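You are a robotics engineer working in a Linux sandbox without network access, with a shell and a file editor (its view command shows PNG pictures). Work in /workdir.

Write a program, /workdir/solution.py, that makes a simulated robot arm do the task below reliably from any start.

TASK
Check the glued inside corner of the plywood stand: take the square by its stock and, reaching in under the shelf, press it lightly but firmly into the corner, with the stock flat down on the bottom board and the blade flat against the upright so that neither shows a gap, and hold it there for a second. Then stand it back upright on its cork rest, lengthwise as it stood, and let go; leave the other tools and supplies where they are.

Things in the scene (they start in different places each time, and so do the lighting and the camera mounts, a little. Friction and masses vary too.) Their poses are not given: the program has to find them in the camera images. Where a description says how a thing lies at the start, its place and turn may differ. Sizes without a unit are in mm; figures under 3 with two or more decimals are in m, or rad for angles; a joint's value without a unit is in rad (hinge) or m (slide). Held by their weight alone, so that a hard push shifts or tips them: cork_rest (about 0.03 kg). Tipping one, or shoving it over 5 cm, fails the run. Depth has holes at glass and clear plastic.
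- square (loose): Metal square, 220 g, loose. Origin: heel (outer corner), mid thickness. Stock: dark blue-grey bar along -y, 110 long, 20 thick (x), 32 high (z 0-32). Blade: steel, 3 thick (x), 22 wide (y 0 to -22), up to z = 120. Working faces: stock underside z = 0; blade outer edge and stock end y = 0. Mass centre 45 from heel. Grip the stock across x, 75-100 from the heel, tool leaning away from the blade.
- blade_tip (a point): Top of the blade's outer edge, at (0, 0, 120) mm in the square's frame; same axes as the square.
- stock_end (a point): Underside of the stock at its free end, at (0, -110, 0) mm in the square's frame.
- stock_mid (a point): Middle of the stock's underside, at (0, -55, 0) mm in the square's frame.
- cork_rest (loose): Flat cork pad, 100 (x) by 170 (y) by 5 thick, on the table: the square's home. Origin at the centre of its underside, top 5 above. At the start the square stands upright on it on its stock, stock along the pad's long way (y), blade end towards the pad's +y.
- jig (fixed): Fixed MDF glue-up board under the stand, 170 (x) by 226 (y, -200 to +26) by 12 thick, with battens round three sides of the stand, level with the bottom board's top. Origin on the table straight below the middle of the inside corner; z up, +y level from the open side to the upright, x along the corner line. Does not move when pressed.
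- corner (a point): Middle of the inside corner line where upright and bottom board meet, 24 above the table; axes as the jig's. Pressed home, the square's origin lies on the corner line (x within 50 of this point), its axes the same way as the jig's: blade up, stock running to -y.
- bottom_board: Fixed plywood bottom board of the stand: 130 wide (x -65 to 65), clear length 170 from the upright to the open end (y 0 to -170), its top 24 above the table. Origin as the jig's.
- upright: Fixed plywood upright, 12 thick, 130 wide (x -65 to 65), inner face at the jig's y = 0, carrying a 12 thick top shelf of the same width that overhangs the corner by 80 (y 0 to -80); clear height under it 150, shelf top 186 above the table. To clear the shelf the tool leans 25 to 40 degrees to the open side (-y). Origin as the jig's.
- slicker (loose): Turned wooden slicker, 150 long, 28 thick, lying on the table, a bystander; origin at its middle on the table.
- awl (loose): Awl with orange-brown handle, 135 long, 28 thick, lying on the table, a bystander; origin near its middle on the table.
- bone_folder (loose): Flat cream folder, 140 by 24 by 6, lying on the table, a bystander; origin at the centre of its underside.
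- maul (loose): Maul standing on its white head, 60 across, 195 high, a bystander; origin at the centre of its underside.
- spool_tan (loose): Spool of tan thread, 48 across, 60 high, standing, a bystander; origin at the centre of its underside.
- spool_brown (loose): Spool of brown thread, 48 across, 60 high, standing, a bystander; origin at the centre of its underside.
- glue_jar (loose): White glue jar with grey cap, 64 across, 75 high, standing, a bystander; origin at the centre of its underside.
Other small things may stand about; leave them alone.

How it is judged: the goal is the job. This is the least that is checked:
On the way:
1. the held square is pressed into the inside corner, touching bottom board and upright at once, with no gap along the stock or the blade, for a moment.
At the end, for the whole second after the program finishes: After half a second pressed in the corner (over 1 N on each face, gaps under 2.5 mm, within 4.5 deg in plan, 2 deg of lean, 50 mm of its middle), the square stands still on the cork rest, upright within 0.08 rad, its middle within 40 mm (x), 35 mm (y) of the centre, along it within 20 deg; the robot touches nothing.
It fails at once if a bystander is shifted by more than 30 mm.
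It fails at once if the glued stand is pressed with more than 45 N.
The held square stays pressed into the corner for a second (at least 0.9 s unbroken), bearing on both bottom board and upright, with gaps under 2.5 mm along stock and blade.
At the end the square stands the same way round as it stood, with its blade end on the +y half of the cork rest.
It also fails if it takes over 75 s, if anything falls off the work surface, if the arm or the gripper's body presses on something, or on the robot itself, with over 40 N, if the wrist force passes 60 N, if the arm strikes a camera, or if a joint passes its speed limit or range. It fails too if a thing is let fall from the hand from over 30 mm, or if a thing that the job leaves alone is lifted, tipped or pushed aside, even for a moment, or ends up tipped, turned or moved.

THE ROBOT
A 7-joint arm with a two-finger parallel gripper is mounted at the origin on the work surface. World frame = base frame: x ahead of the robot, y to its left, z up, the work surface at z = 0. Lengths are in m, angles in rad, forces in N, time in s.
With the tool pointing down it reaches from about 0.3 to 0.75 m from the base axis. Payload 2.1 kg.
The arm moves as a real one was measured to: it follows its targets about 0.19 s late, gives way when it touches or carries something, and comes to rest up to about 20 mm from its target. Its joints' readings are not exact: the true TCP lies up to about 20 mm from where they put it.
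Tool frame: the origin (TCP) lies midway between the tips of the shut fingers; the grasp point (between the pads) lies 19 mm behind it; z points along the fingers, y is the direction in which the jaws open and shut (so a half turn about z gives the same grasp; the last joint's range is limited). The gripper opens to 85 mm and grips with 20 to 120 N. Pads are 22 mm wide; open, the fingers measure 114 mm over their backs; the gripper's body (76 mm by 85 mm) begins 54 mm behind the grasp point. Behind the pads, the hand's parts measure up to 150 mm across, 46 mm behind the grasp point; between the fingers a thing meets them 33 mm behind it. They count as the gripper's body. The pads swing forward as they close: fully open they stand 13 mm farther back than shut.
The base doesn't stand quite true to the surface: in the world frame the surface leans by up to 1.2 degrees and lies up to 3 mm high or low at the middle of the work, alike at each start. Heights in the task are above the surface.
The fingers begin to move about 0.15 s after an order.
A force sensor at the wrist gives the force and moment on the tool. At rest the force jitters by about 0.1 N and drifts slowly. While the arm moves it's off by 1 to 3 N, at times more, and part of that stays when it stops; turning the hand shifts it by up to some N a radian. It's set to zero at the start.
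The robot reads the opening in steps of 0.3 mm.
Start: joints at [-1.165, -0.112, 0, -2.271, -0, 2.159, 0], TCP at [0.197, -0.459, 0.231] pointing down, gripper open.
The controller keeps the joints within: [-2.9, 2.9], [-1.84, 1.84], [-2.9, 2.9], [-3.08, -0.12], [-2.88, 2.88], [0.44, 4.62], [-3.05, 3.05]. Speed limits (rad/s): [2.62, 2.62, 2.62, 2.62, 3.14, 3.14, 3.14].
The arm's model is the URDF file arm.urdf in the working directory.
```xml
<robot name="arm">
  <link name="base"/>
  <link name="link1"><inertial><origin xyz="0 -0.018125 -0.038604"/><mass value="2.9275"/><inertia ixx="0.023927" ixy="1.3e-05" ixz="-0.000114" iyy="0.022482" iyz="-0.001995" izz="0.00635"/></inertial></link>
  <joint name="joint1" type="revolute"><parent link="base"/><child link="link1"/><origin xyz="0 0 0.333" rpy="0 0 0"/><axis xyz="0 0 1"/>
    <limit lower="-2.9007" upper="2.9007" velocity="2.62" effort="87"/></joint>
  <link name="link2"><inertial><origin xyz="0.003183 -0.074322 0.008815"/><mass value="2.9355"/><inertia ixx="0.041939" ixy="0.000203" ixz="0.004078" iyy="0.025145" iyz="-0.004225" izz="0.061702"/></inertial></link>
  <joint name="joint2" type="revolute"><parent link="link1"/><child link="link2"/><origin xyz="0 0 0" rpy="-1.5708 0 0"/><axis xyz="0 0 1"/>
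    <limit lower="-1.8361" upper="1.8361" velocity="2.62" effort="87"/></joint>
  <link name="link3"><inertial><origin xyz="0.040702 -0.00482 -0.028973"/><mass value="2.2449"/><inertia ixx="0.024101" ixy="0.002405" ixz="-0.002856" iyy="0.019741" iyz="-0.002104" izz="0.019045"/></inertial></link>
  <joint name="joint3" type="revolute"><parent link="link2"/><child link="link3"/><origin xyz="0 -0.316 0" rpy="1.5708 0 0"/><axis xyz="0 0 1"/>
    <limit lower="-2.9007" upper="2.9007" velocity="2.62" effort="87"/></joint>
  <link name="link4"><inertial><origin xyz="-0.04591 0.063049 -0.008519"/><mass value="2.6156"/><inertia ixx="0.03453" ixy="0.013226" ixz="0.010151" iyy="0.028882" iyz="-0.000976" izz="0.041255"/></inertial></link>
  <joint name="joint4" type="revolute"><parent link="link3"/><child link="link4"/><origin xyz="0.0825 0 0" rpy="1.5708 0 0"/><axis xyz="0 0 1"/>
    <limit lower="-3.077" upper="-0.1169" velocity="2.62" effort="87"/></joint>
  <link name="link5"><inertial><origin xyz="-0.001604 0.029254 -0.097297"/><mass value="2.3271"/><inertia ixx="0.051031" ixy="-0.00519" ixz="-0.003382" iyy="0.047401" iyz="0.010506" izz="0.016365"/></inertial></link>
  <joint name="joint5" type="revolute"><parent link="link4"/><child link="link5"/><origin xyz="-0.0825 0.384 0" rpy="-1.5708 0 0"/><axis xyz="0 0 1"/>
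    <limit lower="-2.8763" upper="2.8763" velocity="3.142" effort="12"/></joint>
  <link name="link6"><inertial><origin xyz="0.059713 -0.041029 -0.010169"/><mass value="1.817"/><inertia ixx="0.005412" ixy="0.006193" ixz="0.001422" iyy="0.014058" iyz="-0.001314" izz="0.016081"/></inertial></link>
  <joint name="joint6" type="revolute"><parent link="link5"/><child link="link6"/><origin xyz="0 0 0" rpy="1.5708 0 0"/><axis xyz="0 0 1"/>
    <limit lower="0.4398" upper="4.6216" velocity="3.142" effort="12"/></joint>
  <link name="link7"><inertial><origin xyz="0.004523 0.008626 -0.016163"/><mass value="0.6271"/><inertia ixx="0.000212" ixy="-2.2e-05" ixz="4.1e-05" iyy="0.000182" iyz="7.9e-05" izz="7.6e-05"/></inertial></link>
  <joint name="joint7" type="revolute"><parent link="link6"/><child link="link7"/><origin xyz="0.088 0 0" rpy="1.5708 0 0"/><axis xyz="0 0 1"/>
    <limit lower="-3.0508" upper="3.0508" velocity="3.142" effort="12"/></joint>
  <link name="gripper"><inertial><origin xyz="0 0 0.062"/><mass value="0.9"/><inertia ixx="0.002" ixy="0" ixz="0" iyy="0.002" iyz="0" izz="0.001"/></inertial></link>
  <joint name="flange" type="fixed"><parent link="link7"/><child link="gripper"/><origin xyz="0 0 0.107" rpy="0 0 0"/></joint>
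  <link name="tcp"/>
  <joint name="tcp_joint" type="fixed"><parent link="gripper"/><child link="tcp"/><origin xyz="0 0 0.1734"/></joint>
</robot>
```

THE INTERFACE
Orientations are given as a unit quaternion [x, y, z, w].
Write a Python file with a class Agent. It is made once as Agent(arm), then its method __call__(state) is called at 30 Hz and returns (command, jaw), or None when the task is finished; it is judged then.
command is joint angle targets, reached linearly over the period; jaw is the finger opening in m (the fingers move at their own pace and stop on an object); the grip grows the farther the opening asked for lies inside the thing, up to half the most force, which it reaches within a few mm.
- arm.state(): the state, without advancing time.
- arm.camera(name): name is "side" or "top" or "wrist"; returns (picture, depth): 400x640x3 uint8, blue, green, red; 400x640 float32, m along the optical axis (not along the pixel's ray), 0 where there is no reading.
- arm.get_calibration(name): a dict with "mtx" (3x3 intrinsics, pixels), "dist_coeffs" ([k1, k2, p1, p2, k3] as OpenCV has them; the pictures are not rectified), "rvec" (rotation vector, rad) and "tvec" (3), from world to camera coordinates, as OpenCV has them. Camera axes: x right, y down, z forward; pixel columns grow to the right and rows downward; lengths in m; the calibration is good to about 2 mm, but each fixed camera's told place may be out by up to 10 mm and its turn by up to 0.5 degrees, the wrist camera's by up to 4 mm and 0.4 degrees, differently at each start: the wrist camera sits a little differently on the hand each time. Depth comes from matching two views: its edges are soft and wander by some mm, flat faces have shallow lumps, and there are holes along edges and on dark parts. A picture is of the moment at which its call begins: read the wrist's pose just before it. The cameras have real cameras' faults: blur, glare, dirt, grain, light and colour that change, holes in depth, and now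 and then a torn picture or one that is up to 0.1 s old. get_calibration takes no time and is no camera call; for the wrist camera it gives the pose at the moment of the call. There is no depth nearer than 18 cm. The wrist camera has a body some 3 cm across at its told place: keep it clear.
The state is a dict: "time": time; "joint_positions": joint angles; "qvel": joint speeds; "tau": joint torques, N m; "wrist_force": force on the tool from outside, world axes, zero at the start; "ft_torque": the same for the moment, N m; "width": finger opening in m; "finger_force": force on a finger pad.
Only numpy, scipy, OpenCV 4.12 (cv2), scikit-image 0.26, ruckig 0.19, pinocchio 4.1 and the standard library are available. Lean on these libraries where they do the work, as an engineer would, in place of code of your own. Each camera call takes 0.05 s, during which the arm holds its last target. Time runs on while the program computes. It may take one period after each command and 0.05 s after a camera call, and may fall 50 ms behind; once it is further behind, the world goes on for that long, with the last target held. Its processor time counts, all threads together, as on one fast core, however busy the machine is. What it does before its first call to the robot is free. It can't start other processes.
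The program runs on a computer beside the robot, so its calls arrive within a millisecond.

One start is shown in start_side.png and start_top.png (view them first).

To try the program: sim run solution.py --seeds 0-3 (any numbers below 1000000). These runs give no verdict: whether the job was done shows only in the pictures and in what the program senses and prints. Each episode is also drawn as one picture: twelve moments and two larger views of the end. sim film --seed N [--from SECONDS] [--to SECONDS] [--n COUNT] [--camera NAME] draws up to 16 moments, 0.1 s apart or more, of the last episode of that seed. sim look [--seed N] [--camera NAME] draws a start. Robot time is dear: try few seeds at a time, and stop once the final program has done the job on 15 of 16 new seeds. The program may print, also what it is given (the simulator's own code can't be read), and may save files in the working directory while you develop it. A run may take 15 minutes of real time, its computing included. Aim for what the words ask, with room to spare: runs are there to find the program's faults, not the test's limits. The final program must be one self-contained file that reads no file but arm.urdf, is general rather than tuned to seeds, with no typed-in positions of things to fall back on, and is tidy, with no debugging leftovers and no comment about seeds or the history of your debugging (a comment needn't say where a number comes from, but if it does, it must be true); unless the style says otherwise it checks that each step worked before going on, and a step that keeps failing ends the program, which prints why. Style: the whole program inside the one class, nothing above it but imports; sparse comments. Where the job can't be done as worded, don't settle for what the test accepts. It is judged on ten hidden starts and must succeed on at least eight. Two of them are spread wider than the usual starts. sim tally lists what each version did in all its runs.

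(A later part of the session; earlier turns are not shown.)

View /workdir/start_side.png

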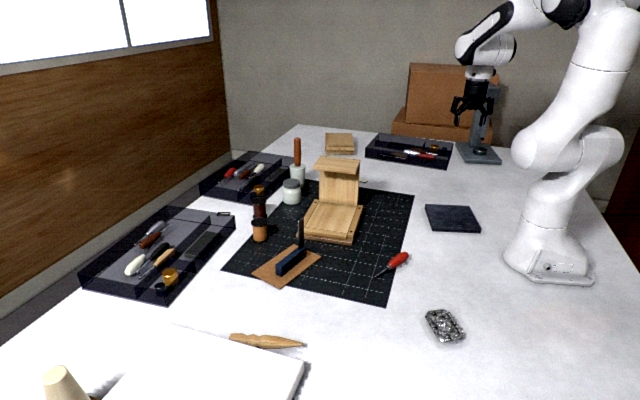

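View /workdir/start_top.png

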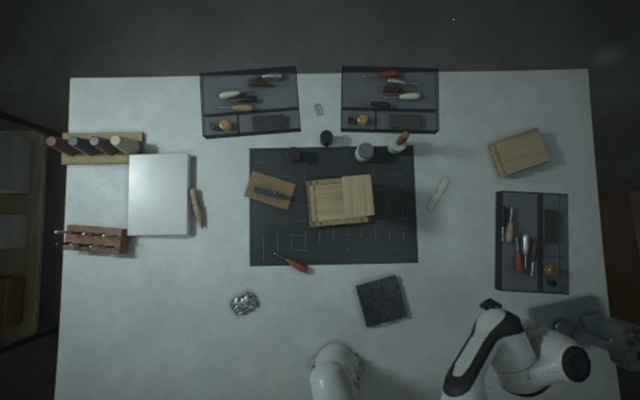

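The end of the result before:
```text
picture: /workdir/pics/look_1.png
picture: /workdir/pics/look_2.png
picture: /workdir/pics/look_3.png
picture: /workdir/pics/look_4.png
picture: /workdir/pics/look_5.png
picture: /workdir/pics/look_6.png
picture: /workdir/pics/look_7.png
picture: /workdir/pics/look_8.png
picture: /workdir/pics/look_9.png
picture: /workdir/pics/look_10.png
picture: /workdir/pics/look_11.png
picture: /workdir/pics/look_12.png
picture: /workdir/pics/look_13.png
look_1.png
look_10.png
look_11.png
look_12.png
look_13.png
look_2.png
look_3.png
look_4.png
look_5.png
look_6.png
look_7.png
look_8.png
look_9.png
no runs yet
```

```bash
cd /workdir; python3 -c "
import cv2,numpy as np
ims=[cv2.imread(f'pics/look_{i}.png') for i in range(1,13)]
print(ims[0].shape)
ims=[cv2.resize(i[90:330,170:490],None,fx=1.6,fy=1.6) for i in ims]
cv2.imwrite('m.png',np.vstack([np.hstack(ims[i*3:i*3+3]) for i in range(4)]))"
```

View /workdir/m.png

View /workdir/pics/look_13.png

```text
(400, 640, 3)
```

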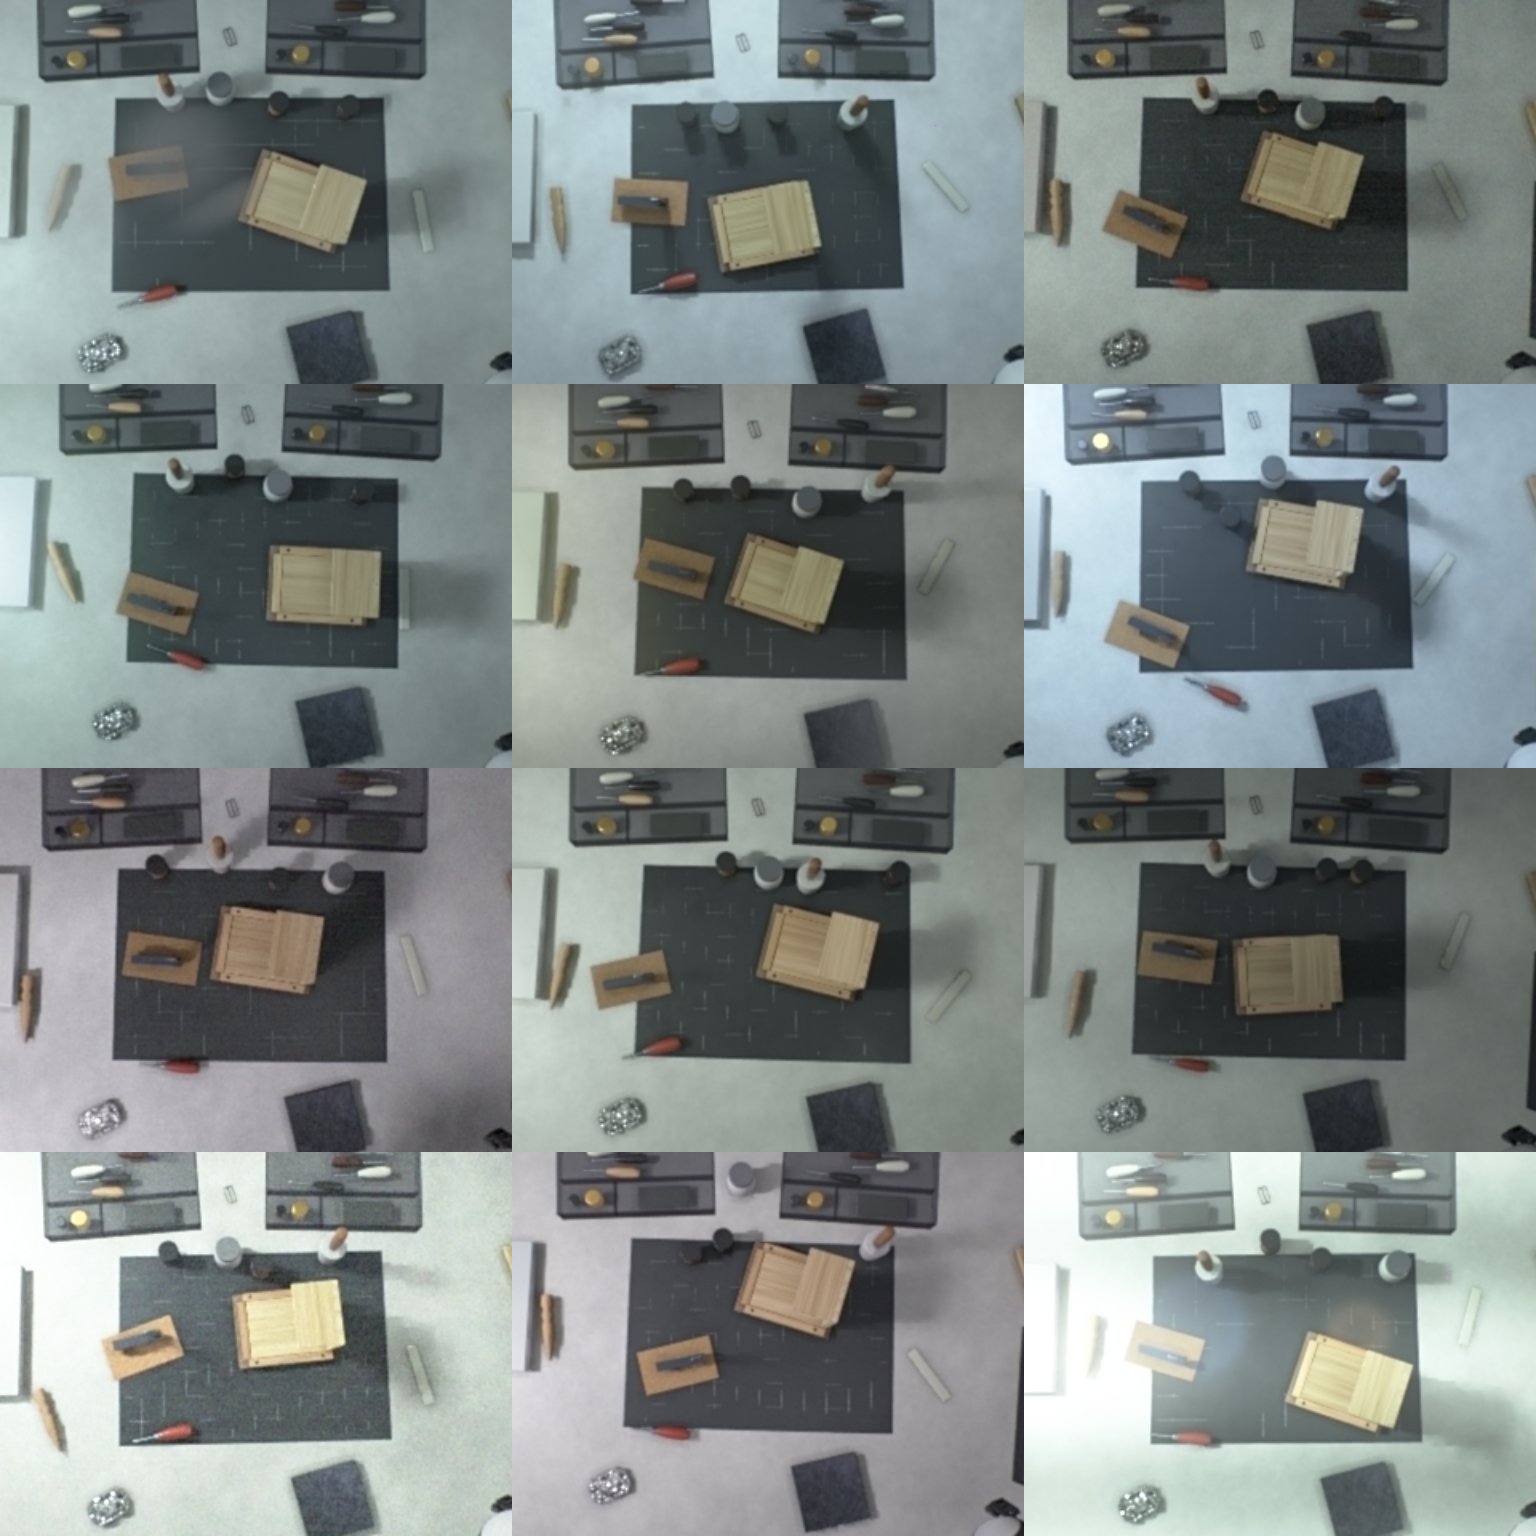

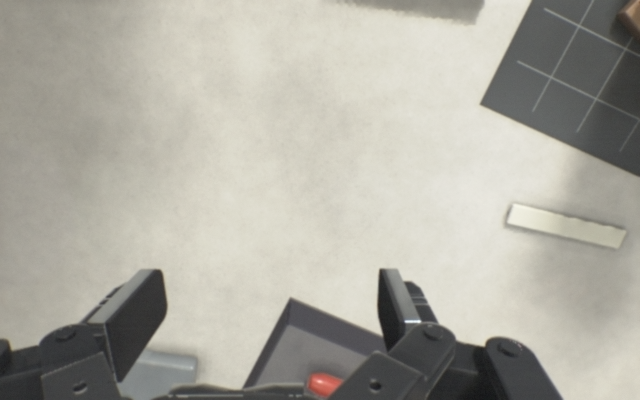

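```bash
cd /workdir; mkdir -p data; cat > grab.py <<'E'
import numpy as np, pickle, time
class Agent:
    def __init__(s, arm): s.arm=arm
    def __call__(s, st):
        d={'st':st}
        for n in ['top','side','wrist']:
            d[n]=(s.arm.get_calibration(n),[s.arm.camera(n) for _ in range(3)])
        f='/workdir/data/g_%d.pkl'%(abs(d['top'][0]['tvec'][0])*1e6)
        pickle.dump(d,open(f,'wb')); print(f); print(st)
        return None
E
sim run grab.py --seeds 0-1; cat > t.py <<'E'
import pickle,glob,numpy as np,cv2,pinocchio as pin
np.set_printoptions(precision=4,suppress=True)
m=pin.buildModelFromUrdf('arm.urdf');dd=m.createData()
for f in glob.glob('data/g_*'):
    d=pickle.load(open(f,'rb'))
    pin.framesForwardKinematics(m,dd,np.array(d['st']['joint_positions']));T=dd.oMf[m.getFrameId('tcp')].homogeneous
    out=[]
    for n in ['top','side','wrist']:
        c,fr=d[n];R=cv2.Rodrigues(np.array(c['rvec']))[0];C=np.eye(4);C[:3,:3]=R.T;C[:3,3]=-R.T@c['tvec']
        print(n,c['mtx'],c['dist_coeffs'],C,sep='\n')
        uv=np.stack(np.meshgrid(np.arange(640.),np.arange(400.)),-1).reshape(-1,1,2)
        r=cv2.undistortPoints(uv,np.array(c['mtx']),np.array(c['dist_coeffs'])).reshape(400,640,2)
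        z=fr[0][1];P=np.dstack([r*z[...,None],z])@C[:3,:3].T+C[:3,3]
        h=cv2.applyColorMap(np.clip((P[...,2]+.02)/.22*255,0,255).astype('u1'),cv2.COLORMAP_TURBO);h[z==0]=0
        out.append(np.hstack([fr[0][0],h]))
    print(T,np.linalg.inv(T)@C,sep='\n')
cv2.imwrite('m.png',np.vstack(out))
E
python3 t.py
```

View /workdir/m.png

```text
seed 0: ran (1.75 s)
  peaks (forces smoothed over 0.04 s; joint_speed as a share of its limit): {'wrist_N': 0.05, 'joint_speed': 0.0}
  printed:
    /workdir/data/g_30817.pkl
    {'time': 0.0, 'joint_positions': array([-1.16501534e+00, -1.08811776e-01,  2.96237326e-05, -2.27003878e+00,
           -2.88539255e-07,  2.15926818e+00,  2.92056890e-05]), 'qvel': array([-1.80242695e-03, -5.18270904e-04, -1.39152323e-03, -6.88993507e-05,
            8.31549580e-04,  2.76651237e-03,  2.62947864e-04]), 'tau': array([ -0.28446904, -26.88565585,  -0.41743267,  23.01314134,
             0.66687688,   2.4112917 ,  -0.04044258]), 'wrist_force': array([0., 0., 0.]), 'ft_torque': array([-0.00394093, -0.00254914, -0.00592778]), 'finger_force': 0.0, 'width': 0.085425}
seed 1: ran (1.75 s)
  peaks (forces smoothed over 0.04 s; joint_speed as a share of its limit): {'wrist_N': 0.05, 'joint_speed': 0.0}
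  printed:
    /workdir/data/g_56671.pkl
    {'time': 0.0, 'joint_positions': array([-1.16499664e+00, -1.08794641e-01,  3.54765007e-06, -2.27005740e+00,
            4.99342813e-06,  2.15931764e+00, -7.75235867e-06]), 'qvel': array([-0.00154659,  0.00013146,  0.00194633,  0.0014446 ,  0.00105116,
            0.00143853,  0.00076417]), 'tau': array([ -0.28332414, -26.8771367 ,  -0.4133372 ,  23.02328244,
             0.67446564,   2.41456365,  -0.04057597]), 'wrist_force': array([0., 0., 0.]), 'ft_torque': array([ 0.0058496 , -0.01338361,  0.00395968]), 'finger_force': 0.0, 'width': 0.085425}
2 run
top
[[355.1333   0.     319.5   ]
 [  0.     355.1333 199.5   ]
 [  0.       0.       1.    ]]
[-0.05  0.06  0.    0.    0.  ]
[[-0.0102 -0.9937  0.1113  0.4719]
 [-0.9999  0.0116  0.0122  0.0089]
 [-0.0134 -0.1112 -0.9937  1.2795]
 [ 0.      0.      0.      1.    ]]
side
[[390.29   0.   325.39]
 [  0.   389.74 200.27]
 [  0.     0.     1.  ]]
[-0.0514  0.0587 -0.0005  0.0008 -0.0193]
[[-0.9502 -0.1575  0.269   0.2951]
 [-0.3115  0.4511 -0.8363  0.9858]
 [ 0.0104 -0.8785 -0.4777  0.6364]
 [ 0.      0.      0.      1.    ]]
wrist
[[360.3333   0.     320.3333]
 [  0.     360.1667 199.8333]
 [  0.       0.       1.    ]]
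[-0.028   0.0185  0.      0.      0.    ]
[[ 0.9186  0.3788  0.1125  0.1886]
 [ 0.3952 -0.8799 -0.264  -0.3838]
 [-0.001   0.2869 -0.9579  0.3726]
 [ 0.      0.      0.      1.    ]]
[[ 0.3947 -0.9188 -0.0008  0.1974]
 [-0.9188 -0.3947  0.0018 -0.4594]
 [-0.002  -0.     -1.      0.2303]
 [ 0.      0.      0.      1.    ]]
[[-0.0005  0.9574  0.2888 -0.0732]
 [-1.     -0.0008  0.0009 -0.0218]
 [ 0.001  -0.2888  0.9574 -0.1421]
 [ 0.      0.      0.      1.    ]]
top
[[355.1333   0.     319.5   ]
 [  0.     355.1333 199.5   ]
 [  0.       0.       1.    ]]
[-0.05  0.06  0.    0.    0.  ]
[[-0.0199 -0.9925  0.1206  0.4493]
 [-0.9996  0.0222  0.0183  0.0207]
 [-0.0208 -0.1202 -0.9925  1.2975]
 [ 0.      0.      0.      1.    ]]
side
[[390.29   0.   325.39]
 [  0.   389.74 200.27]
 [  0.     0.     1.  ]]
[-0.0514  0.0587 -0.0005  0.0008 -0.0193]
[[-0.9576 -0.1164  0.2636  0.2947]
 [-0.2869  0.4697 -0.8349  0.9995]
 [-0.0266 -0.8751 -0.4832  0.6515]
 [ 0.      0.      0.      1.    ]]
wrist
[[360.3333   0.     320.3333]
 [  0.     360.1667 199.8333]
 [  0.       0.       1.    ]]
[-0.028   0.0185  0.      0.      0.    ]
[[ 0.9186  0.3788  0.1125  0.1886]
 [ 0.3952 -0.8799 -0.264  -0.3838]
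 [-0.001   0.2869 -0.9579  0.3726]
 [ 0.      0.      0.      1.    ]]
[[ 0.3948 -0.9188 -0.0008  0.1974]
 [-0.9188 -0.3948  0.0018 -0.4595]
 [-0.0019 -0.     -1.      0.2303]
 [ 0.      0.      0.      1.    ]]
[[-0.0005  0.9574  0.2888 -0.0732]
 [-1.     -0.0007  0.0009 -0.0218]
 [ 0.001  -0.2888  0.9574 -0.1422]
 [ 0.      0.      0.      1.    ]]
```

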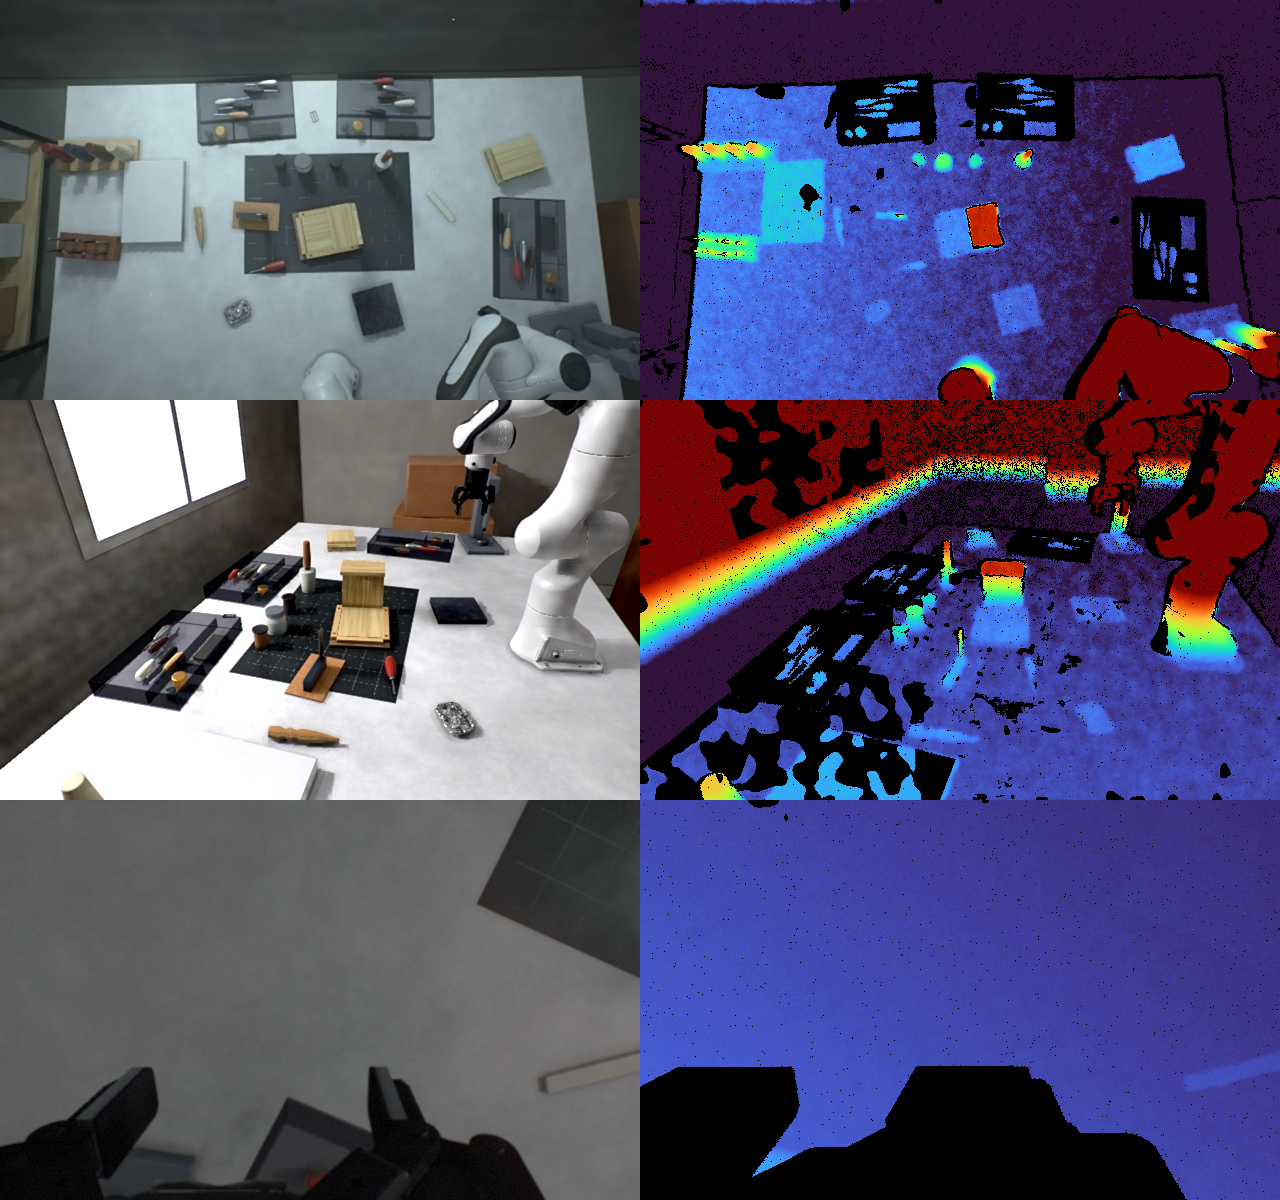

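```bash
cd /workdir; sed -i 's/; print(st)//' grab.py; sim run grab.py --seeds 2-11 | grep pkl; cat > t.py <<'E'
import pickle,glob,numpy as np,cv2,os
np.set_printoptions(precision=4,suppress=True)
rows=[]
for f in sorted(glob.glob('data/g_*'),key=os.path.getmtime):
    d=pickle.load(open(f,'rb'))
    out=[]
    for n in ['top','side']:
        c,fr=d[n];R=cv2.Rodrigues(np.array(c['rvec']))[0];C=np.eye(4);C[:3,:3]=R.T;C[:3,3]=-R.T@c['tvec']
        uv=np.stack(np.meshgrid(np.arange(640.),np.arange(400.)),-1).reshape(-1,1,2)
        r=cv2.undistortPoints(uv,np.array(c['mtx']),np.array(c['dist_coeffs'])).reshape(400,640,2)
        z=fr[0][1];P=np.dstack([r*z[...,None],z])@C[:3,:3].T+C[:3,3]
        p=P[(z>0)&(P[...,0]>.2)&(P[...,0]<.8)&(abs(P[...,1])<.45)&(abs(P[...,2])<.04)]
        A=np.c_[p[:,:2],np.ones(len(p))];k=np.ones(len(p),bool)
        for t in [.015,.008,.005,.004,.004]:
            w=np.linalg.lstsq(A[k],p[k,2],rcond=None)[0];k=abs(A@w-p[:,2])<t
        print(n,w,end=' ')
        H=P[...,2]-P[...,:2]@w[:2]-w[2]
        h=cv2.applyColorMap(np.clip((H+.01)/.1*255,0,255).astype('u1'),cv2.COLORMAP_TURBO);h[z==0]=0
        s=np.s_[140:290,215:415] if n=='top' else np.s_[160:310,220:420]
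        out+=[cv2.resize(h[s],None,fx=1.5,fy=1.5,interpolation=0)]
    print()
    rows.append(np.hstack(out))
cv2.imwrite('m.png',np.vstack([np.hstack(rows[i*3:i*3+3]) for i in range(4)]))
E
python3 t.py
```

View /workdir/m.png

```text
    /workdir/data/g_16681.pkl
    /workdir/data/g_34202.pkl
    /workdir/data/g_40745.pkl
    /workdir/data/g_38183.pkl
    /workdir/data/g_12051.pkl
    /workdir/data/g_30141.pkl
    /workdir/data/g_395.pkl
    /workdir/data/g_51133.pkl
    /workdir/data/g_8787.pkl
    /workdir/data/g_50401.pkl
top [ 0.0034  0.0174 -0.0021] side [-0.0001  0.0189 -0.0107] 
top [ 0.0027  0.0224 -0.008 ] side [ 0.0008  0.0117 -0.0081] 
top [0.0049 0.0089 0.0043] side [0.0083 0.0053 0.0054] 
top [ 0.0032  0.016  -0.0143] side [ 0.0009  0.017  -0.0134] 
top [ 0.0046  0.0148 -0.0117] side [ 0.0055  0.0194 -0.0084] 
top [ 0.0086  0.0166 -0.0036] side [ 0.0132  0.0185 -0.012 ] 
top [0.0068 0.0089 0.0019] side [ 0.0121  0.0137 -0.004 ] 
top [ 0.0098  0.0148 -0.0008] side [ 0.0043  0.0152 -0.0038] 
top [ 0.0055  0.0151 -0.0007] side [ 0.0032  0.0097 -0.0034] 
top [ 0.0078  0.0144 -0.0114] side [ 0.0023  0.0203 -0.0199] 
top [ 0.0027  0.0221 -0.0053] side [ 0.0017  0.0186 -0.0075] 
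top [0.0009 0.0149 0.0007] side [ 0.007   0.0165 -0.0022]
```

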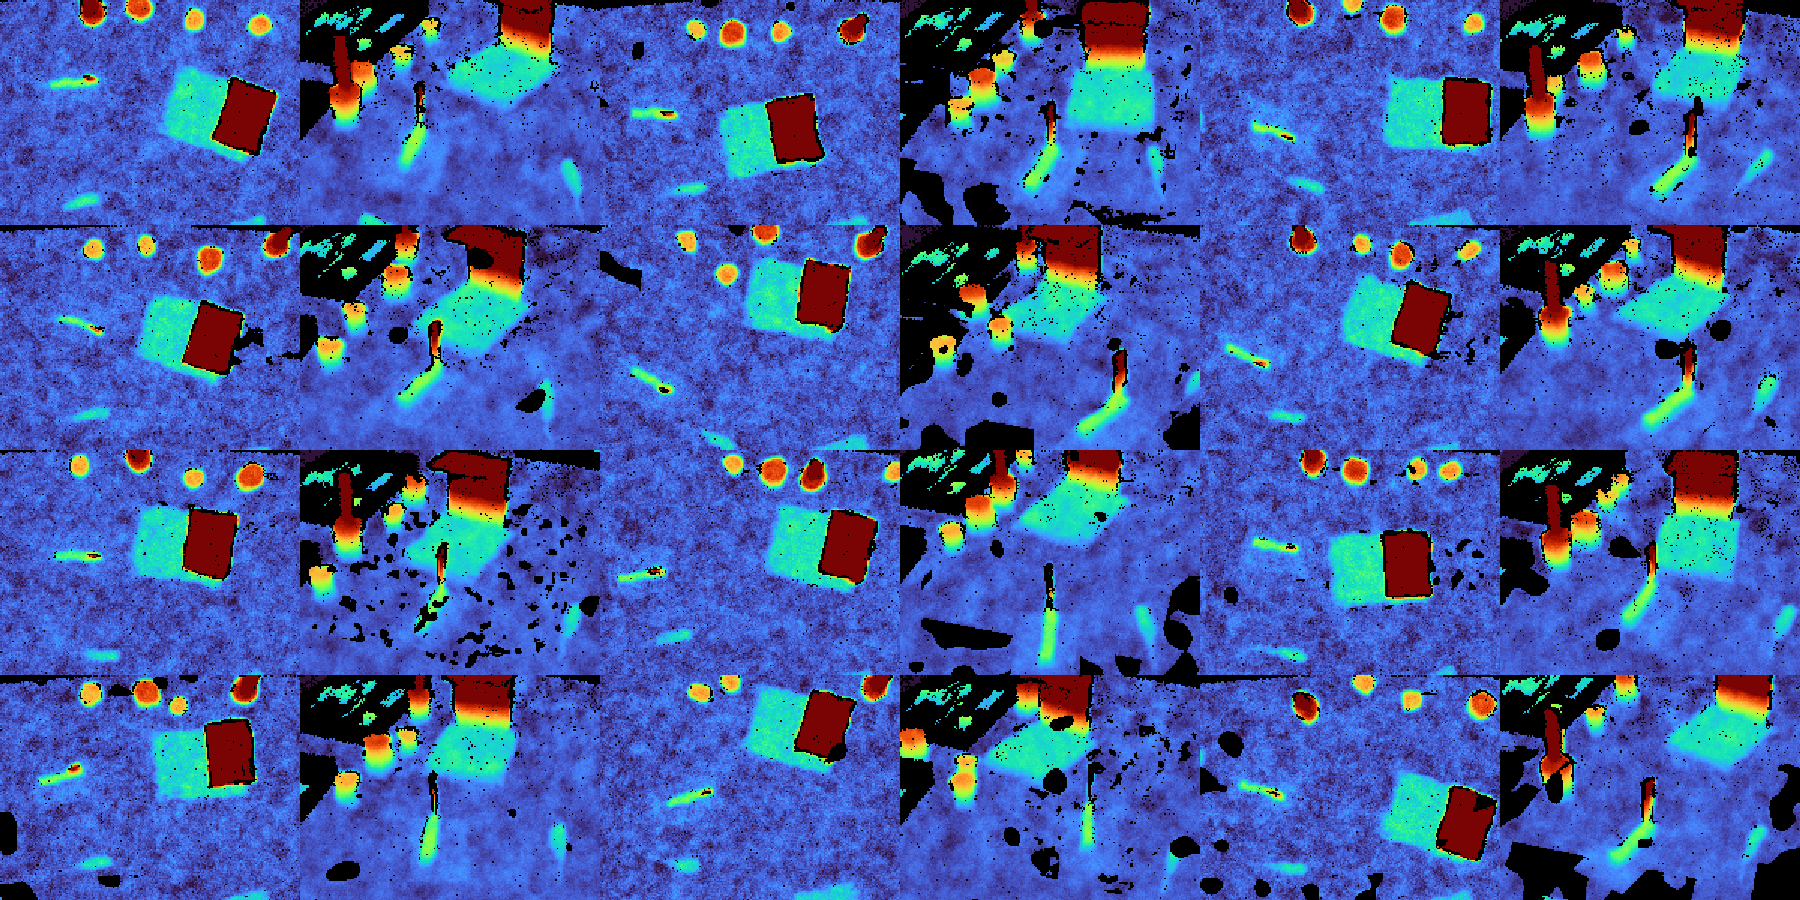

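```bash
cd /workdir; cat > core.py <<'E'
import cv2
import numpy as np
import pinocchio as pin
from scipy.optimize import least_squares
from scipy.spatial.transform import Rotation


class Agent:
    DT = 1 / 30
    CELL = 0.004
    GRID_ORIGIN = np.array([0.1, -0.7])
    GRID_SHAPE = (200, 350)
    POSTURE = np.array([0.0, 0.2, 0.0, -2.1, 0.0, 2.3, 1.4])

    def __init__(self, arm):
        self.model = pin.buildModelFromUrdf("arm.urdf")
        self.data = self.model.createData()
        self.tcp_id = self.model.getFrameId("tcp")
        self.arm = arm
        self.rays = {}
        self.jaw = 0.085
        self.steps = self.job()

    def __call__(self, state):
        self.state = state
        return next(self.steps, None)

    @staticmethod
    def pose(xyz=(0, 0, 0), rotvec=(0, 0, 0)):
        return pin.SE3(pin.exp3(np.array(rotvec, float)), np.array(xyz, float))

    @staticmethod
    def into(frame, points):
        return (points - frame.translation) @ frame.rotation

    def fk(self, q):
        pin.framesForwardKinematics(self.model, self.data, np.asarray(q))
        return self.data.oMf[self.tcp_id].copy()

    def jacobian(self, q):
        return pin.computeFrameJacobian(self.model, self.data, np.asarray(q), self.tcp_id, pin.LOCAL_WORLD_ALIGNED)

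    @staticmethod
    def error(goal, now):
        return np.r_[goal.translation - now.translation, pin.log3(goal.rotation @ now.rotation.T)]

    def ik(self, goal, q, relax=0):
        q = np.array(q)
        for i in range(relax + 30):
            err = self.error(goal, self.fk(q))
            if i >= relax and np.abs(err).max() < 1e-5:
                return q
            jac = self.jacobian(q)
            inverse = jac.T @ np.linalg.inv(jac @ jac.T + 1e-5 * np.eye(6))
            step = inverse @ err
            if i < relax:
                step += 0.3 * (np.eye(7) - inverse @ jac) @ (self.POSTURE - q)
            q += step / max(1, np.abs(step).max() / 0.3)
            q = np.clip(q, self.model.lowerPositionLimit + 0.08, self.model.upperPositionLimit - 0.08)
        raise RuntimeError("a pose is out of the arm's reach")

    def cloud(self, name, stride=1):
        cal = self.arm.get_calibration(name)
        picture, depth = self.arm.camera(name)
        if name not in self.rays:
            v, u = np.indices(depth.shape, dtype=np.float32)
            flat = cv2.undistortPoints(np.dstack([u, v]).reshape(-1, 1, 2), np.array(cal["mtx"]), np.array(cal["dist_coeffs"]))
            self.rays[name] = np.dstack([flat.reshape(*depth.shape, 2), np.ones_like(depth)])
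        every = np.s_[::stride, ::stride]
        seen = depth[every] > 0
        points = self.rays[name][every][seen] * depth[every][seen][:, None]
        return self.into(self.pose(np.ravel(cal["tvec"]), np.ravel(cal["rvec"])), points), picture[every][seen]

    def level(self, frame, points, bands):
        """Tilt and raise a frame so that its xy plane fits the surface near it."""
        local = self.into(frame, points)
        design = np.c_[local[:, :2], np.ones(len(local))]
        fit = np.zeros(3)
        for band in bands:
            near = np.abs(design @ fit - local[:, 2]) < band
            fit = np.linalg.lstsq(design[near], local[near, 2], rcond=None)[0]
        return frame * self.pose((0, 0, fit[2]), (fit[1], -fit[0], 0))

    def raster(self, points, values):
        cells = np.rint((points[:, :2] - self.GRID_ORIGIN) / self.CELL).astype(int)
        inside = np.all((cells >= 0) & (cells < self.GRID_SHAPE), axis=1)
        index = np.ravel_multi_index(cells[inside].T, self.GRID_SHAPE)
        size = np.prod(self.GRID_SHAPE)
        mean = np.bincount(index, values[inside], size) / np.maximum(np.bincount(index, None, size), 1)
        return mean.reshape(self.GRID_SHAPE).astype(np.float32)

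    def match(self, parts, radius):
        """Best plan pose of a pattern of (feature map, half width, y from, y to) rectangles."""
        n = int(radius / self.CELL)
        dx, dy = np.mgrid[-n:n + 1, -n:n + 1] * self.CELL
        best = (-np.inf, None)
        for yaw in np.radians(np.arange(0, 360, 5)):
            x, y = dx * np.cos(yaw) + dy * np.sin(yaw), dy * np.cos(yaw) - dx * np.sin(yaw)
            score = 0
            for feature, half, low, high in parts:
                kernel = ((np.abs(x) <= half) & (y >= low) & (y <= high)).astype(np.float32)
                score += cv2.filter2D(feature, -1, kernel / kernel.sum() / len(parts), borderType=cv2.BORDER_CONSTANT)
            if score.max() > best[0]:
                xy = self.GRID_ORIGIN + self.CELL * np.array(np.unravel_index(score.argmax(), score.shape))
                best = (score.max(), self.pose((*xy, 0), (0, 0, yaw)))
        return best

    def survey(self):
        views = {}
        for name in ("side", "top"):
            points, colours = self.cloud(name)
            reach = (points[:, 0] > 0.2) & (np.hypot(points[:, 0], points[:, 1]) < 0.75)
            table = self.level(self.pose(), points[reach][::3], (0.04, 0.015, 0.008, 0.005, 0.004))
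            views[name] = self.into(table, points)
        top = views["top"]
        height = top[:, 2]
        blue, _, red = colours.T.astype(float)
        warmth = (red - blue) / (red + blue + 20)
        warm = np.clip((warmth - np.median(warmth[reach])) / 0.12, 0, 1)
        flat = height < 0.014
        shelf = self.raster(top, 2.0 * (np.abs(height - 0.186) < 0.015) - 1)
        board = self.raster(top, 2.0 * (np.abs(height - 0.024) < 0.011) - 1)
        stock = self.raster(top, 2.0 * ((height > 0.02) & (height < 0.135)) - 1)
        cork = self.raster(top, flat * (1.3 + 0.7 * warm) - 1)
        both = np.vstack(list(views.values()))
        both = both[(both[:, 2] > 0.08) & (both[:, 2] < 0.135)]
        blade = cv2.dilate(self.raster(both, np.full(len(both), 0.5)), np.ones((7, 7)))
        a, stand = self.match([(shelf, 0.065, 0.015, 0.107), (board, 0.085, -0.105, 0.0)], 0.14)
        b, square = self.match([(stock, 0.01, -0.055, 0.055), (cork, 0.045, -0.08, 0.08), (blade, 0.006, 0.033, 0.055)], 0.096)
        print('scores',a,b)
        return table * stand * self.pose((0, 0.095, 0.024)), table * square * self.pose((0, 0.055, 0.005))
E
cat > t2.py <<'E'
import pickle,glob,numpy as np,cv2,os,time,sys,importlib
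np.set_printoptions(precision=3,suppress=True)
cv2.setNumThreads(1)
from core import Agent
class Arm:
    def __init__(s,d): s.d=d
    def get_calibration(s,n): return s.d[n][0]
    def camera(s,n): return s.d[n][1][0]
Agent.job=lambda s:None
yaw=lambda T:np.degrees(np.arctan2(T.rotation[1,0],T.rotation[0,0])).round()
for f in sorted(glob.glob('data/g_*'),key=os.path.getmtime):
    a=Agent(Arm(pickle.load(open(f,'rb'))));t=time.process_time()
    st,sq=a.survey();print(st.translation,yaw(st),sq.translation,yaw(sq),time.process_time()-t)
    G=a.pose((0,-.082,.011),(np.radians(32),0,0))*a.pose(rotvec=np.array([1,1,0])*np.pi/2**.5)
    for T in (sq,st): print('   ',a.ik(T*G,a.POSTURE,40))
print(G)
E
python3 t2.py
```

```text
scores 0.8335644 0.5631514
[ 0.523 -0.198  0.02 ] 160.0 [0.637 0.169 0.008] -175.0 7.092736535999999
    [ 0.682  0.903 -0.184 -1.361 -0.371  1.979  2.231]
    [ 0.295  0.55  -0.342 -1.997 -0.444  2.282  2.237]
scores 0.8507309 0.5777364
[ 0.508 -0.07   0.016] -170.0 [0.552 0.241 0.004] 180.0 6.741235305000002
    [ 0.785  0.867 -0.132 -1.409 -0.328  1.905  2.42 ]
    [ 0.346  0.324 -0.14  -2.355 -0.86   2.468  2.351]
scores 0.76109743 0.56903535
[ 0.528 -0.227  0.029] 175.0 [0.47  0.191 0.013] 165.0 6.663789040999998
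    [ 0.731  0.694 -0.098 -1.683 -0.286  1.92   2.636]
    [ 0.253  0.431 -0.349 -2.188 -0.685  2.468  2.163]
scores 0.82048905 0.5160362
[ 0.535 -0.116  0.01 ] 165.0 [ 0.569  0.176 -0.004] 160.0 6.2683311239999995
    [ 0.649  1.013 -0.176 -1.164 -0.192  1.74   2.516]
    [ 0.393  0.566 -0.288 -1.985 -0.453  2.26   2.303]
scores 0.77964795 0.5747323
[ 0.623 -0.154  0.013] 170.0 [ 0.42   0.232 -0.001] 150.0 5.6515295140000035
    [ 0.743  0.759 -0.09  -1.594 -0.136  1.841  2.827]
    [ 0.341  0.727 -0.326 -1.721 -0.399  2.239  2.102]
scores 0.81939507 0.61620003
[ 0.587 -0.148  0.023] 165.0 [0.489 0.238 0.01 ] 155.0 5.871783499999999
    [ 0.734  0.894 -0.124 -1.323 -0.157  1.733  2.703]
    [ 0.344  0.654 -0.313 -1.803 -0.402  2.209  2.188]
scores 0.811872 0.58658713
[ 0.596 -0.131  0.029] 175.0 [0.572 0.153 0.012] 180.0 5.732251032999997
    [ 0.692  0.753 -0.155 -1.61  -0.398  2.021  2.372]
    [ 0.373  0.585 -0.297 -1.913 -0.514  2.297  2.155]
scores 0.79196763 0.53268707
[ 0.579 -0.186  0.026] 170.0 [0.521 0.266 0.013] -170.0 5.614555226999997
    [ 0.841  0.741 -0.084 -1.615 -0.438  2.001  2.427]
    [ 0.316  0.585 -0.338 -1.931 -0.487  2.324  2.135]
scores 0.8371659 0.5767245
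[ 0.548 -0.131  0.025] -175.0 [0.578 0.154 0.01 ] 170.0 5.987103980999997
    [ 0.664  0.866 -0.174 -1.404 -0.292  1.888  2.418]
    [ 0.33   0.404 -0.249 -2.22  -0.761  2.463  2.224]
scores 0.78777117 0.56554973
[ 0.636 -0.167  0.015] -175.0 [0.614 0.215 0.002] -165.0 5.445297485000005
    [ 0.758  0.826 -0.157 -1.522 -0.458  2.089  2.233]
    [ 0.351  0.627 -0.357 -1.922 -0.558  2.466  1.996]
scores 0.7697427 0.44289222
[ 0.659 -0.162  0.017] 170.0 [0.485 0.231 0.006] 20.0 5.184230995999997
Traceback (most recent call last):
  File "/workdir/t2.py", line 15, in <module>
    for T in (sq,st): print('   ',a.ik(T*G,a.POSTURE,40))
                                  ~~~~^^^^^^^^^^^^^^^^^^
  File "/workdir/core.py", line 60, in ik
    raise RuntimeError("a pose is out of the arm's reach")
RuntimeError: a pose is out of the arm's reach
```

```bash
cd /workdir; python3 - <<'E'
s=open('core.py').read()
i=s.index('    def match(');j=s.index('    def survey(')
s=s[:i]+'''    def match(self, parts):
        """Best plan pose of a pattern of parts, each a feature map with the xs and ys to sample it at."""
        margin, (rows, cols) = 40, self.GRID_SHAPE
        maps = [np.pad(cv2.blur(feature, (3, 3)), margin) / (len(xs) * len(ys) * len(parts)) for feature, xs, ys in parts]
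        best = (-np.inf, None)
        for yaw in np.radians(np.arange(0, 360, 7.5)):
            turn = pin.exp3(np.array([0, 0, yaw]))[:2, :2]
            score = np.zeros(self.GRID_SHAPE, np.float32)
            for feature, (_, xs, ys) in zip(maps, parts):
                spots = np.array([(x, y) for x in xs for y in ys]) @ turn.T
                for i, j in np.rint(spots / self.CELL).astype(int) + margin:
                    score += feature[i:i + rows, j:j + cols]
            peak = np.unravel_index(score.argmax(), score.shape)
            if score[peak] > best[0]:
                best = (score[peak], self.pose((*(self.GRID_ORIGIN + self.CELL * np.array(peak)), 0), (0, 0, yaw)))
        return best

'''+s[j:]
i=s.index('        both = np.vstack');j=s.index("        print('scores'")
s=s[:i]+'''        span = np.linspace
        a, stand = self.match([(shelf, span(-0.055, 0.055, 4), span(0.024, 0.098, 3)), (board, span(-0.075, 0.075, 4), span(-0.095, -0.01, 3))])
        b, square = self.match([(stock, [0], span(-0.048, 0.048, 7)), (cork, (-0.038, -0.024, 0.024, 0.038), span(-0.07, 0.07, 4))])
'''+s[j:]
s=s.replace("stock = self.raster(top, 2.0 * ((height > 0.02) & (height < 0.135)) - 1)","stock = sum(self.raster(p, (np.abs(p[:, 2] - 0.037) < 0.014) - 0.5) for p in views.values())")
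s=s.replace("flat * (1.3 + 0.7 * warm) - 1","flat * (1 + warm) - 1")
open('core.py','w').write(s)
E
sed -i '/for T in (sq/d' t2.py; OMP_NUM_THREADS=1 OPENBLAS_NUM_THREADS=1 python3 t2.py
```

```text
scores 0.7870371 0.6081237
[ 0.52  -0.204  0.02 ] 158.0 [0.628 0.283 0.01 ] -0.0 0.6677343649999999
scores 0.8009259 0.7397123
[ 0.504 -0.067  0.016] -173.0 [0.556 0.237 0.004] 180.0 0.314987138
scores 0.6959877 0.7294739
[ 0.552 -0.238  0.029] -173.0 [0.47  0.191 0.013] 165.0 0.285641201
scores 0.72222227 0.733659
[ 0.535 -0.116  0.01 ] 165.0 [ 0.574  0.171 -0.005] 165.0 0.31479174
scores 0.65277785 0.7569333
[ 0.627 -0.167  0.013] 172.0 [0.475 0.327 0.001] -30.0 0.28403284100000015
scores 0.7808643 0.7981297
[ 0.583 -0.16   0.023] 165.0 [0.537 0.347 0.012] -23.0 0.2947648650000003
scores 0.734568 0.76852363
[ 0.591 -0.122  0.029] 172.0 [0.572 0.153 0.012] 180.0 0.28892552500000024
scores 0.73518527 0.7741493
[ 0.579 -0.199  0.026] 172.0 [0.502 0.377 0.015] 15.0 0.28851482299999986
scores 0.76851857 0.7984472
[ 0.552 -0.139  0.025] -173.0 [0.577 0.153 0.01 ] 172.0 0.29629815699999984
scores 0.7361113 0.6954807
[ 0.64  -0.175  0.015] -173.0 [0.589 0.322 0.003] 7.0 0.29191482199999985
scores 0.70910496 0.850561
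[ 0.651 -0.168  0.017] 165.0 [0.49  0.233 0.006] 15.0 0.2907162129999996
scores 0.70216054 0.33779868
[ 0.451 -0.24   0.022] 165.0 [0.748 0.643 0.016] -0.0 0.33353313299999954
  R =
           0            1  8.65956e-17
    0.848048 -4.58887e-17     0.529919
    0.529919  7.34372e-17    -0.848048
  p =      0 -0.082  0.011
```

```bash
cd /workdir; cat > t3.py <<'E'
exec(open('t2.py').read().split('for f in')[0])
out=[]
def m(s,parts):
    if len(parts[0][1])==1: out.append(np.hstack([np.clip(p[0]*127+128,0,255).astype('u1')[::-1,::-1][:,:250] for p in parts]))
    return 0,s.pose()
Agent.match=m
for f in sorted(glob.glob('data/g_*'),key=os.path.getmtime): Agent(Arm(pickle.load(open(f,'rb')))).survey()
cv2.imwrite('m.png',np.vstack([np.hstack(out[i*3:i*3+3]) for i in range(4)]))
E
python3 t3.py >/dev/null
```

View /workdir/m.png

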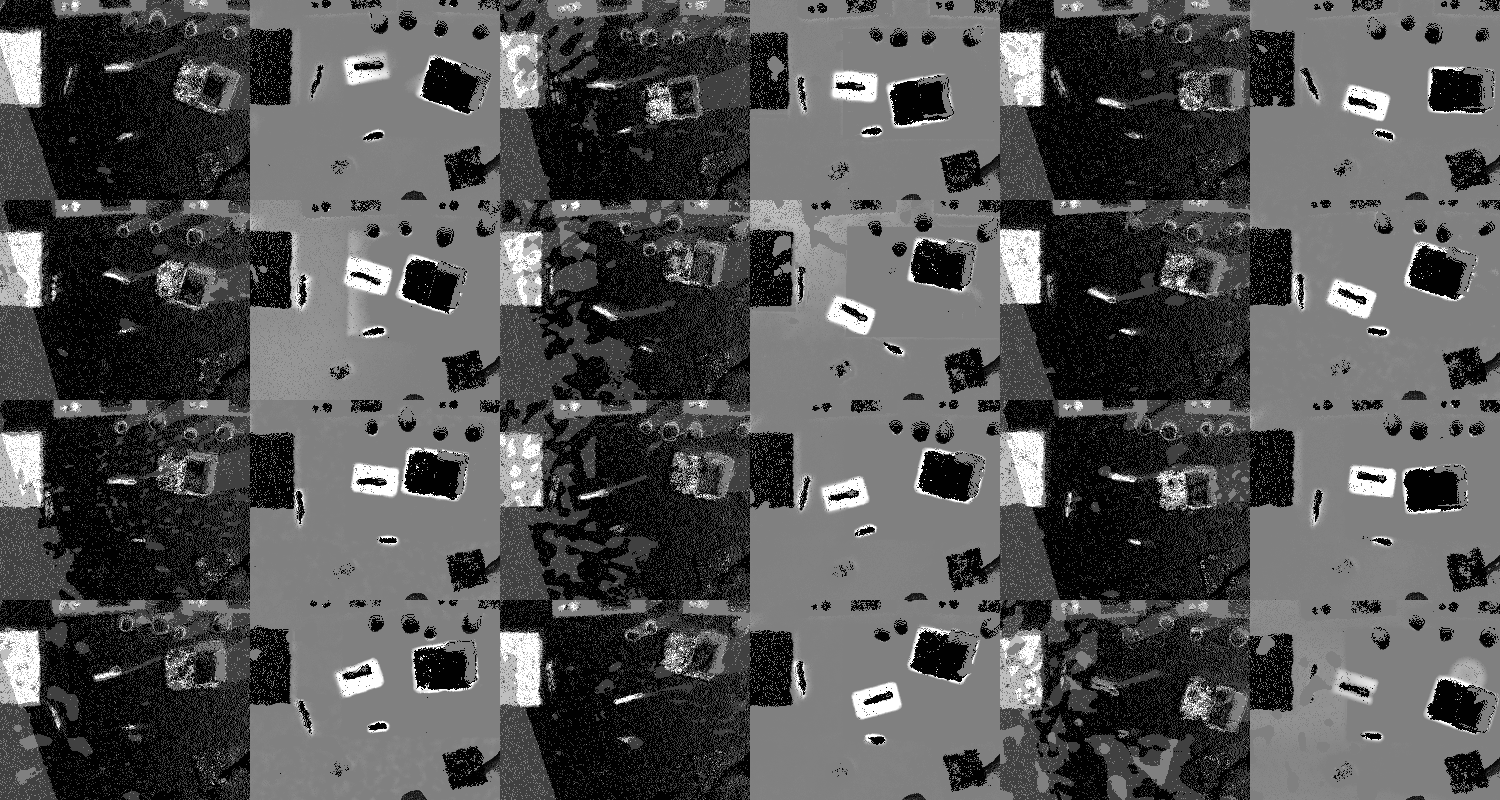

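```bash
cd /workdir; python3 - <<'E'
s=open('core.py').read()
s=s.replace("CELL = 0.004","CELL = 0.005").replace("[0.1, -0.7]","[0.1, -0.65]").replace("(200, 350)","(150, 260)")
j=s.index('    def survey(')
s=s[:j]+'''    def survey(self):
        points, colours = map(np.vstack, zip(*(self.cloud("top") for _ in range(2))))
        reach = (points[:, 0] > 0.2) & (np.hypot(points[:, 0], points[:, 1]) < 0.75)
        table = self.level(self.pose(), points[reach][::7], (0.04, 0.015, 0.008, 0.005, 0.004))
        top = self.into(table, points)
        height = top[:, 2]
        blue, _, red = colours.T.astype(float)
        warmth = (red - blue) / (red + blue + 20)
        warm = np.clip((warmth - np.median(warmth[reach])) / 0.12, 0, 1)
        shelf = self.raster(top, 2.0 * (np.abs(height - 0.186) < 0.015) - 1)
        board = self.raster(top, 2.0 * (np.abs(height - 0.024) < 0.011) - 1)
        stock = self.raster(top, ((height > 0.02) & (height < 0.135)) * (2 - 0.7 * warm) - 1)
        cork = self.raster(top, (height < 0.014) * (1 + warm) - 1)
        span = np.linspace
        a, stand = self.match([(shelf, span(-0.055, 0.055, 4), span(-0.07, 0.002, 3)),
                               (-shelf, (-0.075, 0.075), (-0.07, 0.002)),
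                               (-shelf, (-0.055, 0.055), (-0.09, 0.022)),
                               (board, span(-0.075, 0.075, 4), span(-0.19, -0.11, 3))])
        b, square = self.match([(stock, [0], span(-0.048, 0.048, 7)), (cork, (-0.038, -0.024, 0.024, 0.038), span(-0.07, 0.07, 4))])
        print('scores',a,b)
        return table * stand * self.pose((0, 0, 0.024)), table * square * self.pose((0, 0, 0.005))
'''
s=s.replace("margin, (rows, cols) = 40","margin, (rows, cols) = 45")
open('core.py','w').write(s)
E
OMP_NUM_THREADS=1 OPENBLAS_NUM_THREADS=1 python3 t2.py
cat core.py > exp1.py; cat >> exp1.py <<'E'

    def tick(self, gain=0.0):
        self.history = self.history[1:] + [self.q]
        self.trim += gain * self.DT * (self.history[0] - self.state["joint_positions"])
        cmd=self.q + self.trim
        self.log.append(dict(self.state,cmd=cmd,ref=self.q.copy(),tag=self.tag))
        yield cmd, self.jaw

    def ramp(self, seconds):
        s = np.linspace(0, 1, int(seconds / self.DT) + 2)[1:]
        return s ** 3 * (10 - 15 * s + 6 * s ** 2)

    def swing(self, goal):
        start, end = self.q, self.ik(goal, self.POSTURE, 30)
        for s in self.ramp(0.7 + np.abs(end - start).max() / 1.1):
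            self.q = start + s * (end - start)
            yield from self.tick()

    def line(self, goal, T, gain=0):
        start=self.fk(self.q); d=self.error(goal,start)
        for s in self.ramp(T):
            self.q=self.ik(pin.SE3(pin.exp3(s*d[3:])@start.rotation,start.translation+s*d[:3]),self.q)
            yield from self.tick(gain)

    def wait(self,T,gain=0):
        for _ in range(int(T*30)): yield from self.tick(gain)

    def shot(self,n):
        self.shots[n]=(self.state,self.arm.get_calibration('wrist'),[self.arm.camera('wrist') for _ in range(2)])

    def job(self):
        import pickle
        self.log=[];self.shots={};self.tag=''
        self.q=np.array(self.state['joint_positions']);self.trim=np.zeros(7);self.history=[self.q]*7
        cal=self.arm.get_calibration('wrist')
        cam=self.fk(self.q).inverse()*self.pose(cal['tvec'],cal['rvec']).inverse()
        stand,mid=self.survey()
        if mid.rotation[1,1]>0: mid=mid*self.pose(rotvec=(0,0,np.pi))
        sq=mid*self.pose((0,.055,0))
        P=self.pose
        tool=lambda p,a:P(p,(np.radians(a),0,0))*P(rotvec=np.array([1,1,0])*np.pi/2**.5)
        yield from self.line(P((0,0,.1))*self.fk(self.q),.8)
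        for n,T in [('a',sq*tool((0,0,.22),0)),('b',sq*tool((0,-.05,.13),12)),('c',sq*tool((0,-.115,.075),32)),('d0',sq*tool((0,-.115,.16),32)),('d',stand*tool((0,-.21,.12),32)),('e',stand*tool((0,-.20,.04),32))]:
            self.tag=n+' move';yield from self.swing(T)
            if n=='d0': continue
            self.tag=n+' wait';yield from self.wait(.7)
            self.tag=n+' trim';yield from self.wait(1.5,2.5)
            self.shot(n)
        self.tag='slow';yield from self.line(stand*tool((0,-.17,.04),32),3)
        self.tag='back';yield from self.line(stand*tool((0,-.2,.04),32),3,2.5)
        self.tag='hold';yield from self.wait(2,2.5)
        pickle.dump((self.log,self.shots,stand.homogeneous,sq.homogeneous),open('/workdir/data/e1.pkl','wb'))
E
sim run exp1.py --seeds 0
```

```text
scores 0.655809 0.7435399
[ 0.52  -0.19   0.021] 158.0 [0.63  0.225 0.009] -0.0 0.537320096
scores 0.70717573 0.77483857
[ 0.505 -0.066  0.016] -173.0 [0.55  0.295 0.005] 172.0 0.260479892
scores 0.63914233 0.84224534
[ 0.535 -0.22   0.029] 180.0 [0.485 0.245 0.014] 165.0 0.18418247300000012
scores 0.66273135 0.7482231
[ 0.525 -0.105  0.01 ] 158.0 [ 0.59   0.235 -0.003] 158.0 0.21457791499999979
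scores 0.6535015 0.78680307
[ 0.615 -0.145  0.013] 165.0 [ 0.445  0.28  -0.   ] 150.0 0.28423093200000027
scores 0.6698301 0.86212623
[ 0.585 -0.14   0.023] 165.0 [0.515 0.29  0.011] 157.0 0.31580625399999995
scores 0.63646376 0.84555525
[ 0.58  -0.12   0.029] 165.0 [0.57  0.21  0.013] -0.0 0.9714256909999999
scores 0.6794421 0.8066687
[ 0.57  -0.18   0.027] 165.0 [0.515 0.32  0.014] 15.0 0.26887245400000026
scores 0.6112654 0.8023423
[ 0.535 -0.125  0.024] 180.0 [0.585 0.205 0.011] -15.0 0.2588295509999998
scores 0.60906076 0.8191377
[ 0.625 -0.16   0.015] 180.0 [0.6   0.27  0.002] 15.0 0.2660264990000001
scores 0.6604827 0.84541786
[ 0.65  -0.156  0.017] 165.0 [0.505 0.18  0.005] -165.0 0.2847096960000002
scores 0.5694444 0.6749058
[0.555 0.435 0.031] 180.0 [0.54  0.275 0.01 ] -15.0 0.28215024299999936
  R =
           0            1  8.65956e-17
    0.848048 -4.58887e-17     0.529919
    0.529919  7.34372e-17    -0.848048
  p =      0 -0.082  0.011

seed 0: ran (29.56 s, 0.39 s of it while the program computed)
  peaks (forces smoothed over 0.04 s; joint_speed as a share of its limit): {'wrist_N': 1.91, 'joint_speed': 0.46}
  printed:
    scores 0.669402 0.7498217
seed 0 drawn, picture: /workdir/pics/film_13_0.png
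1 run
```

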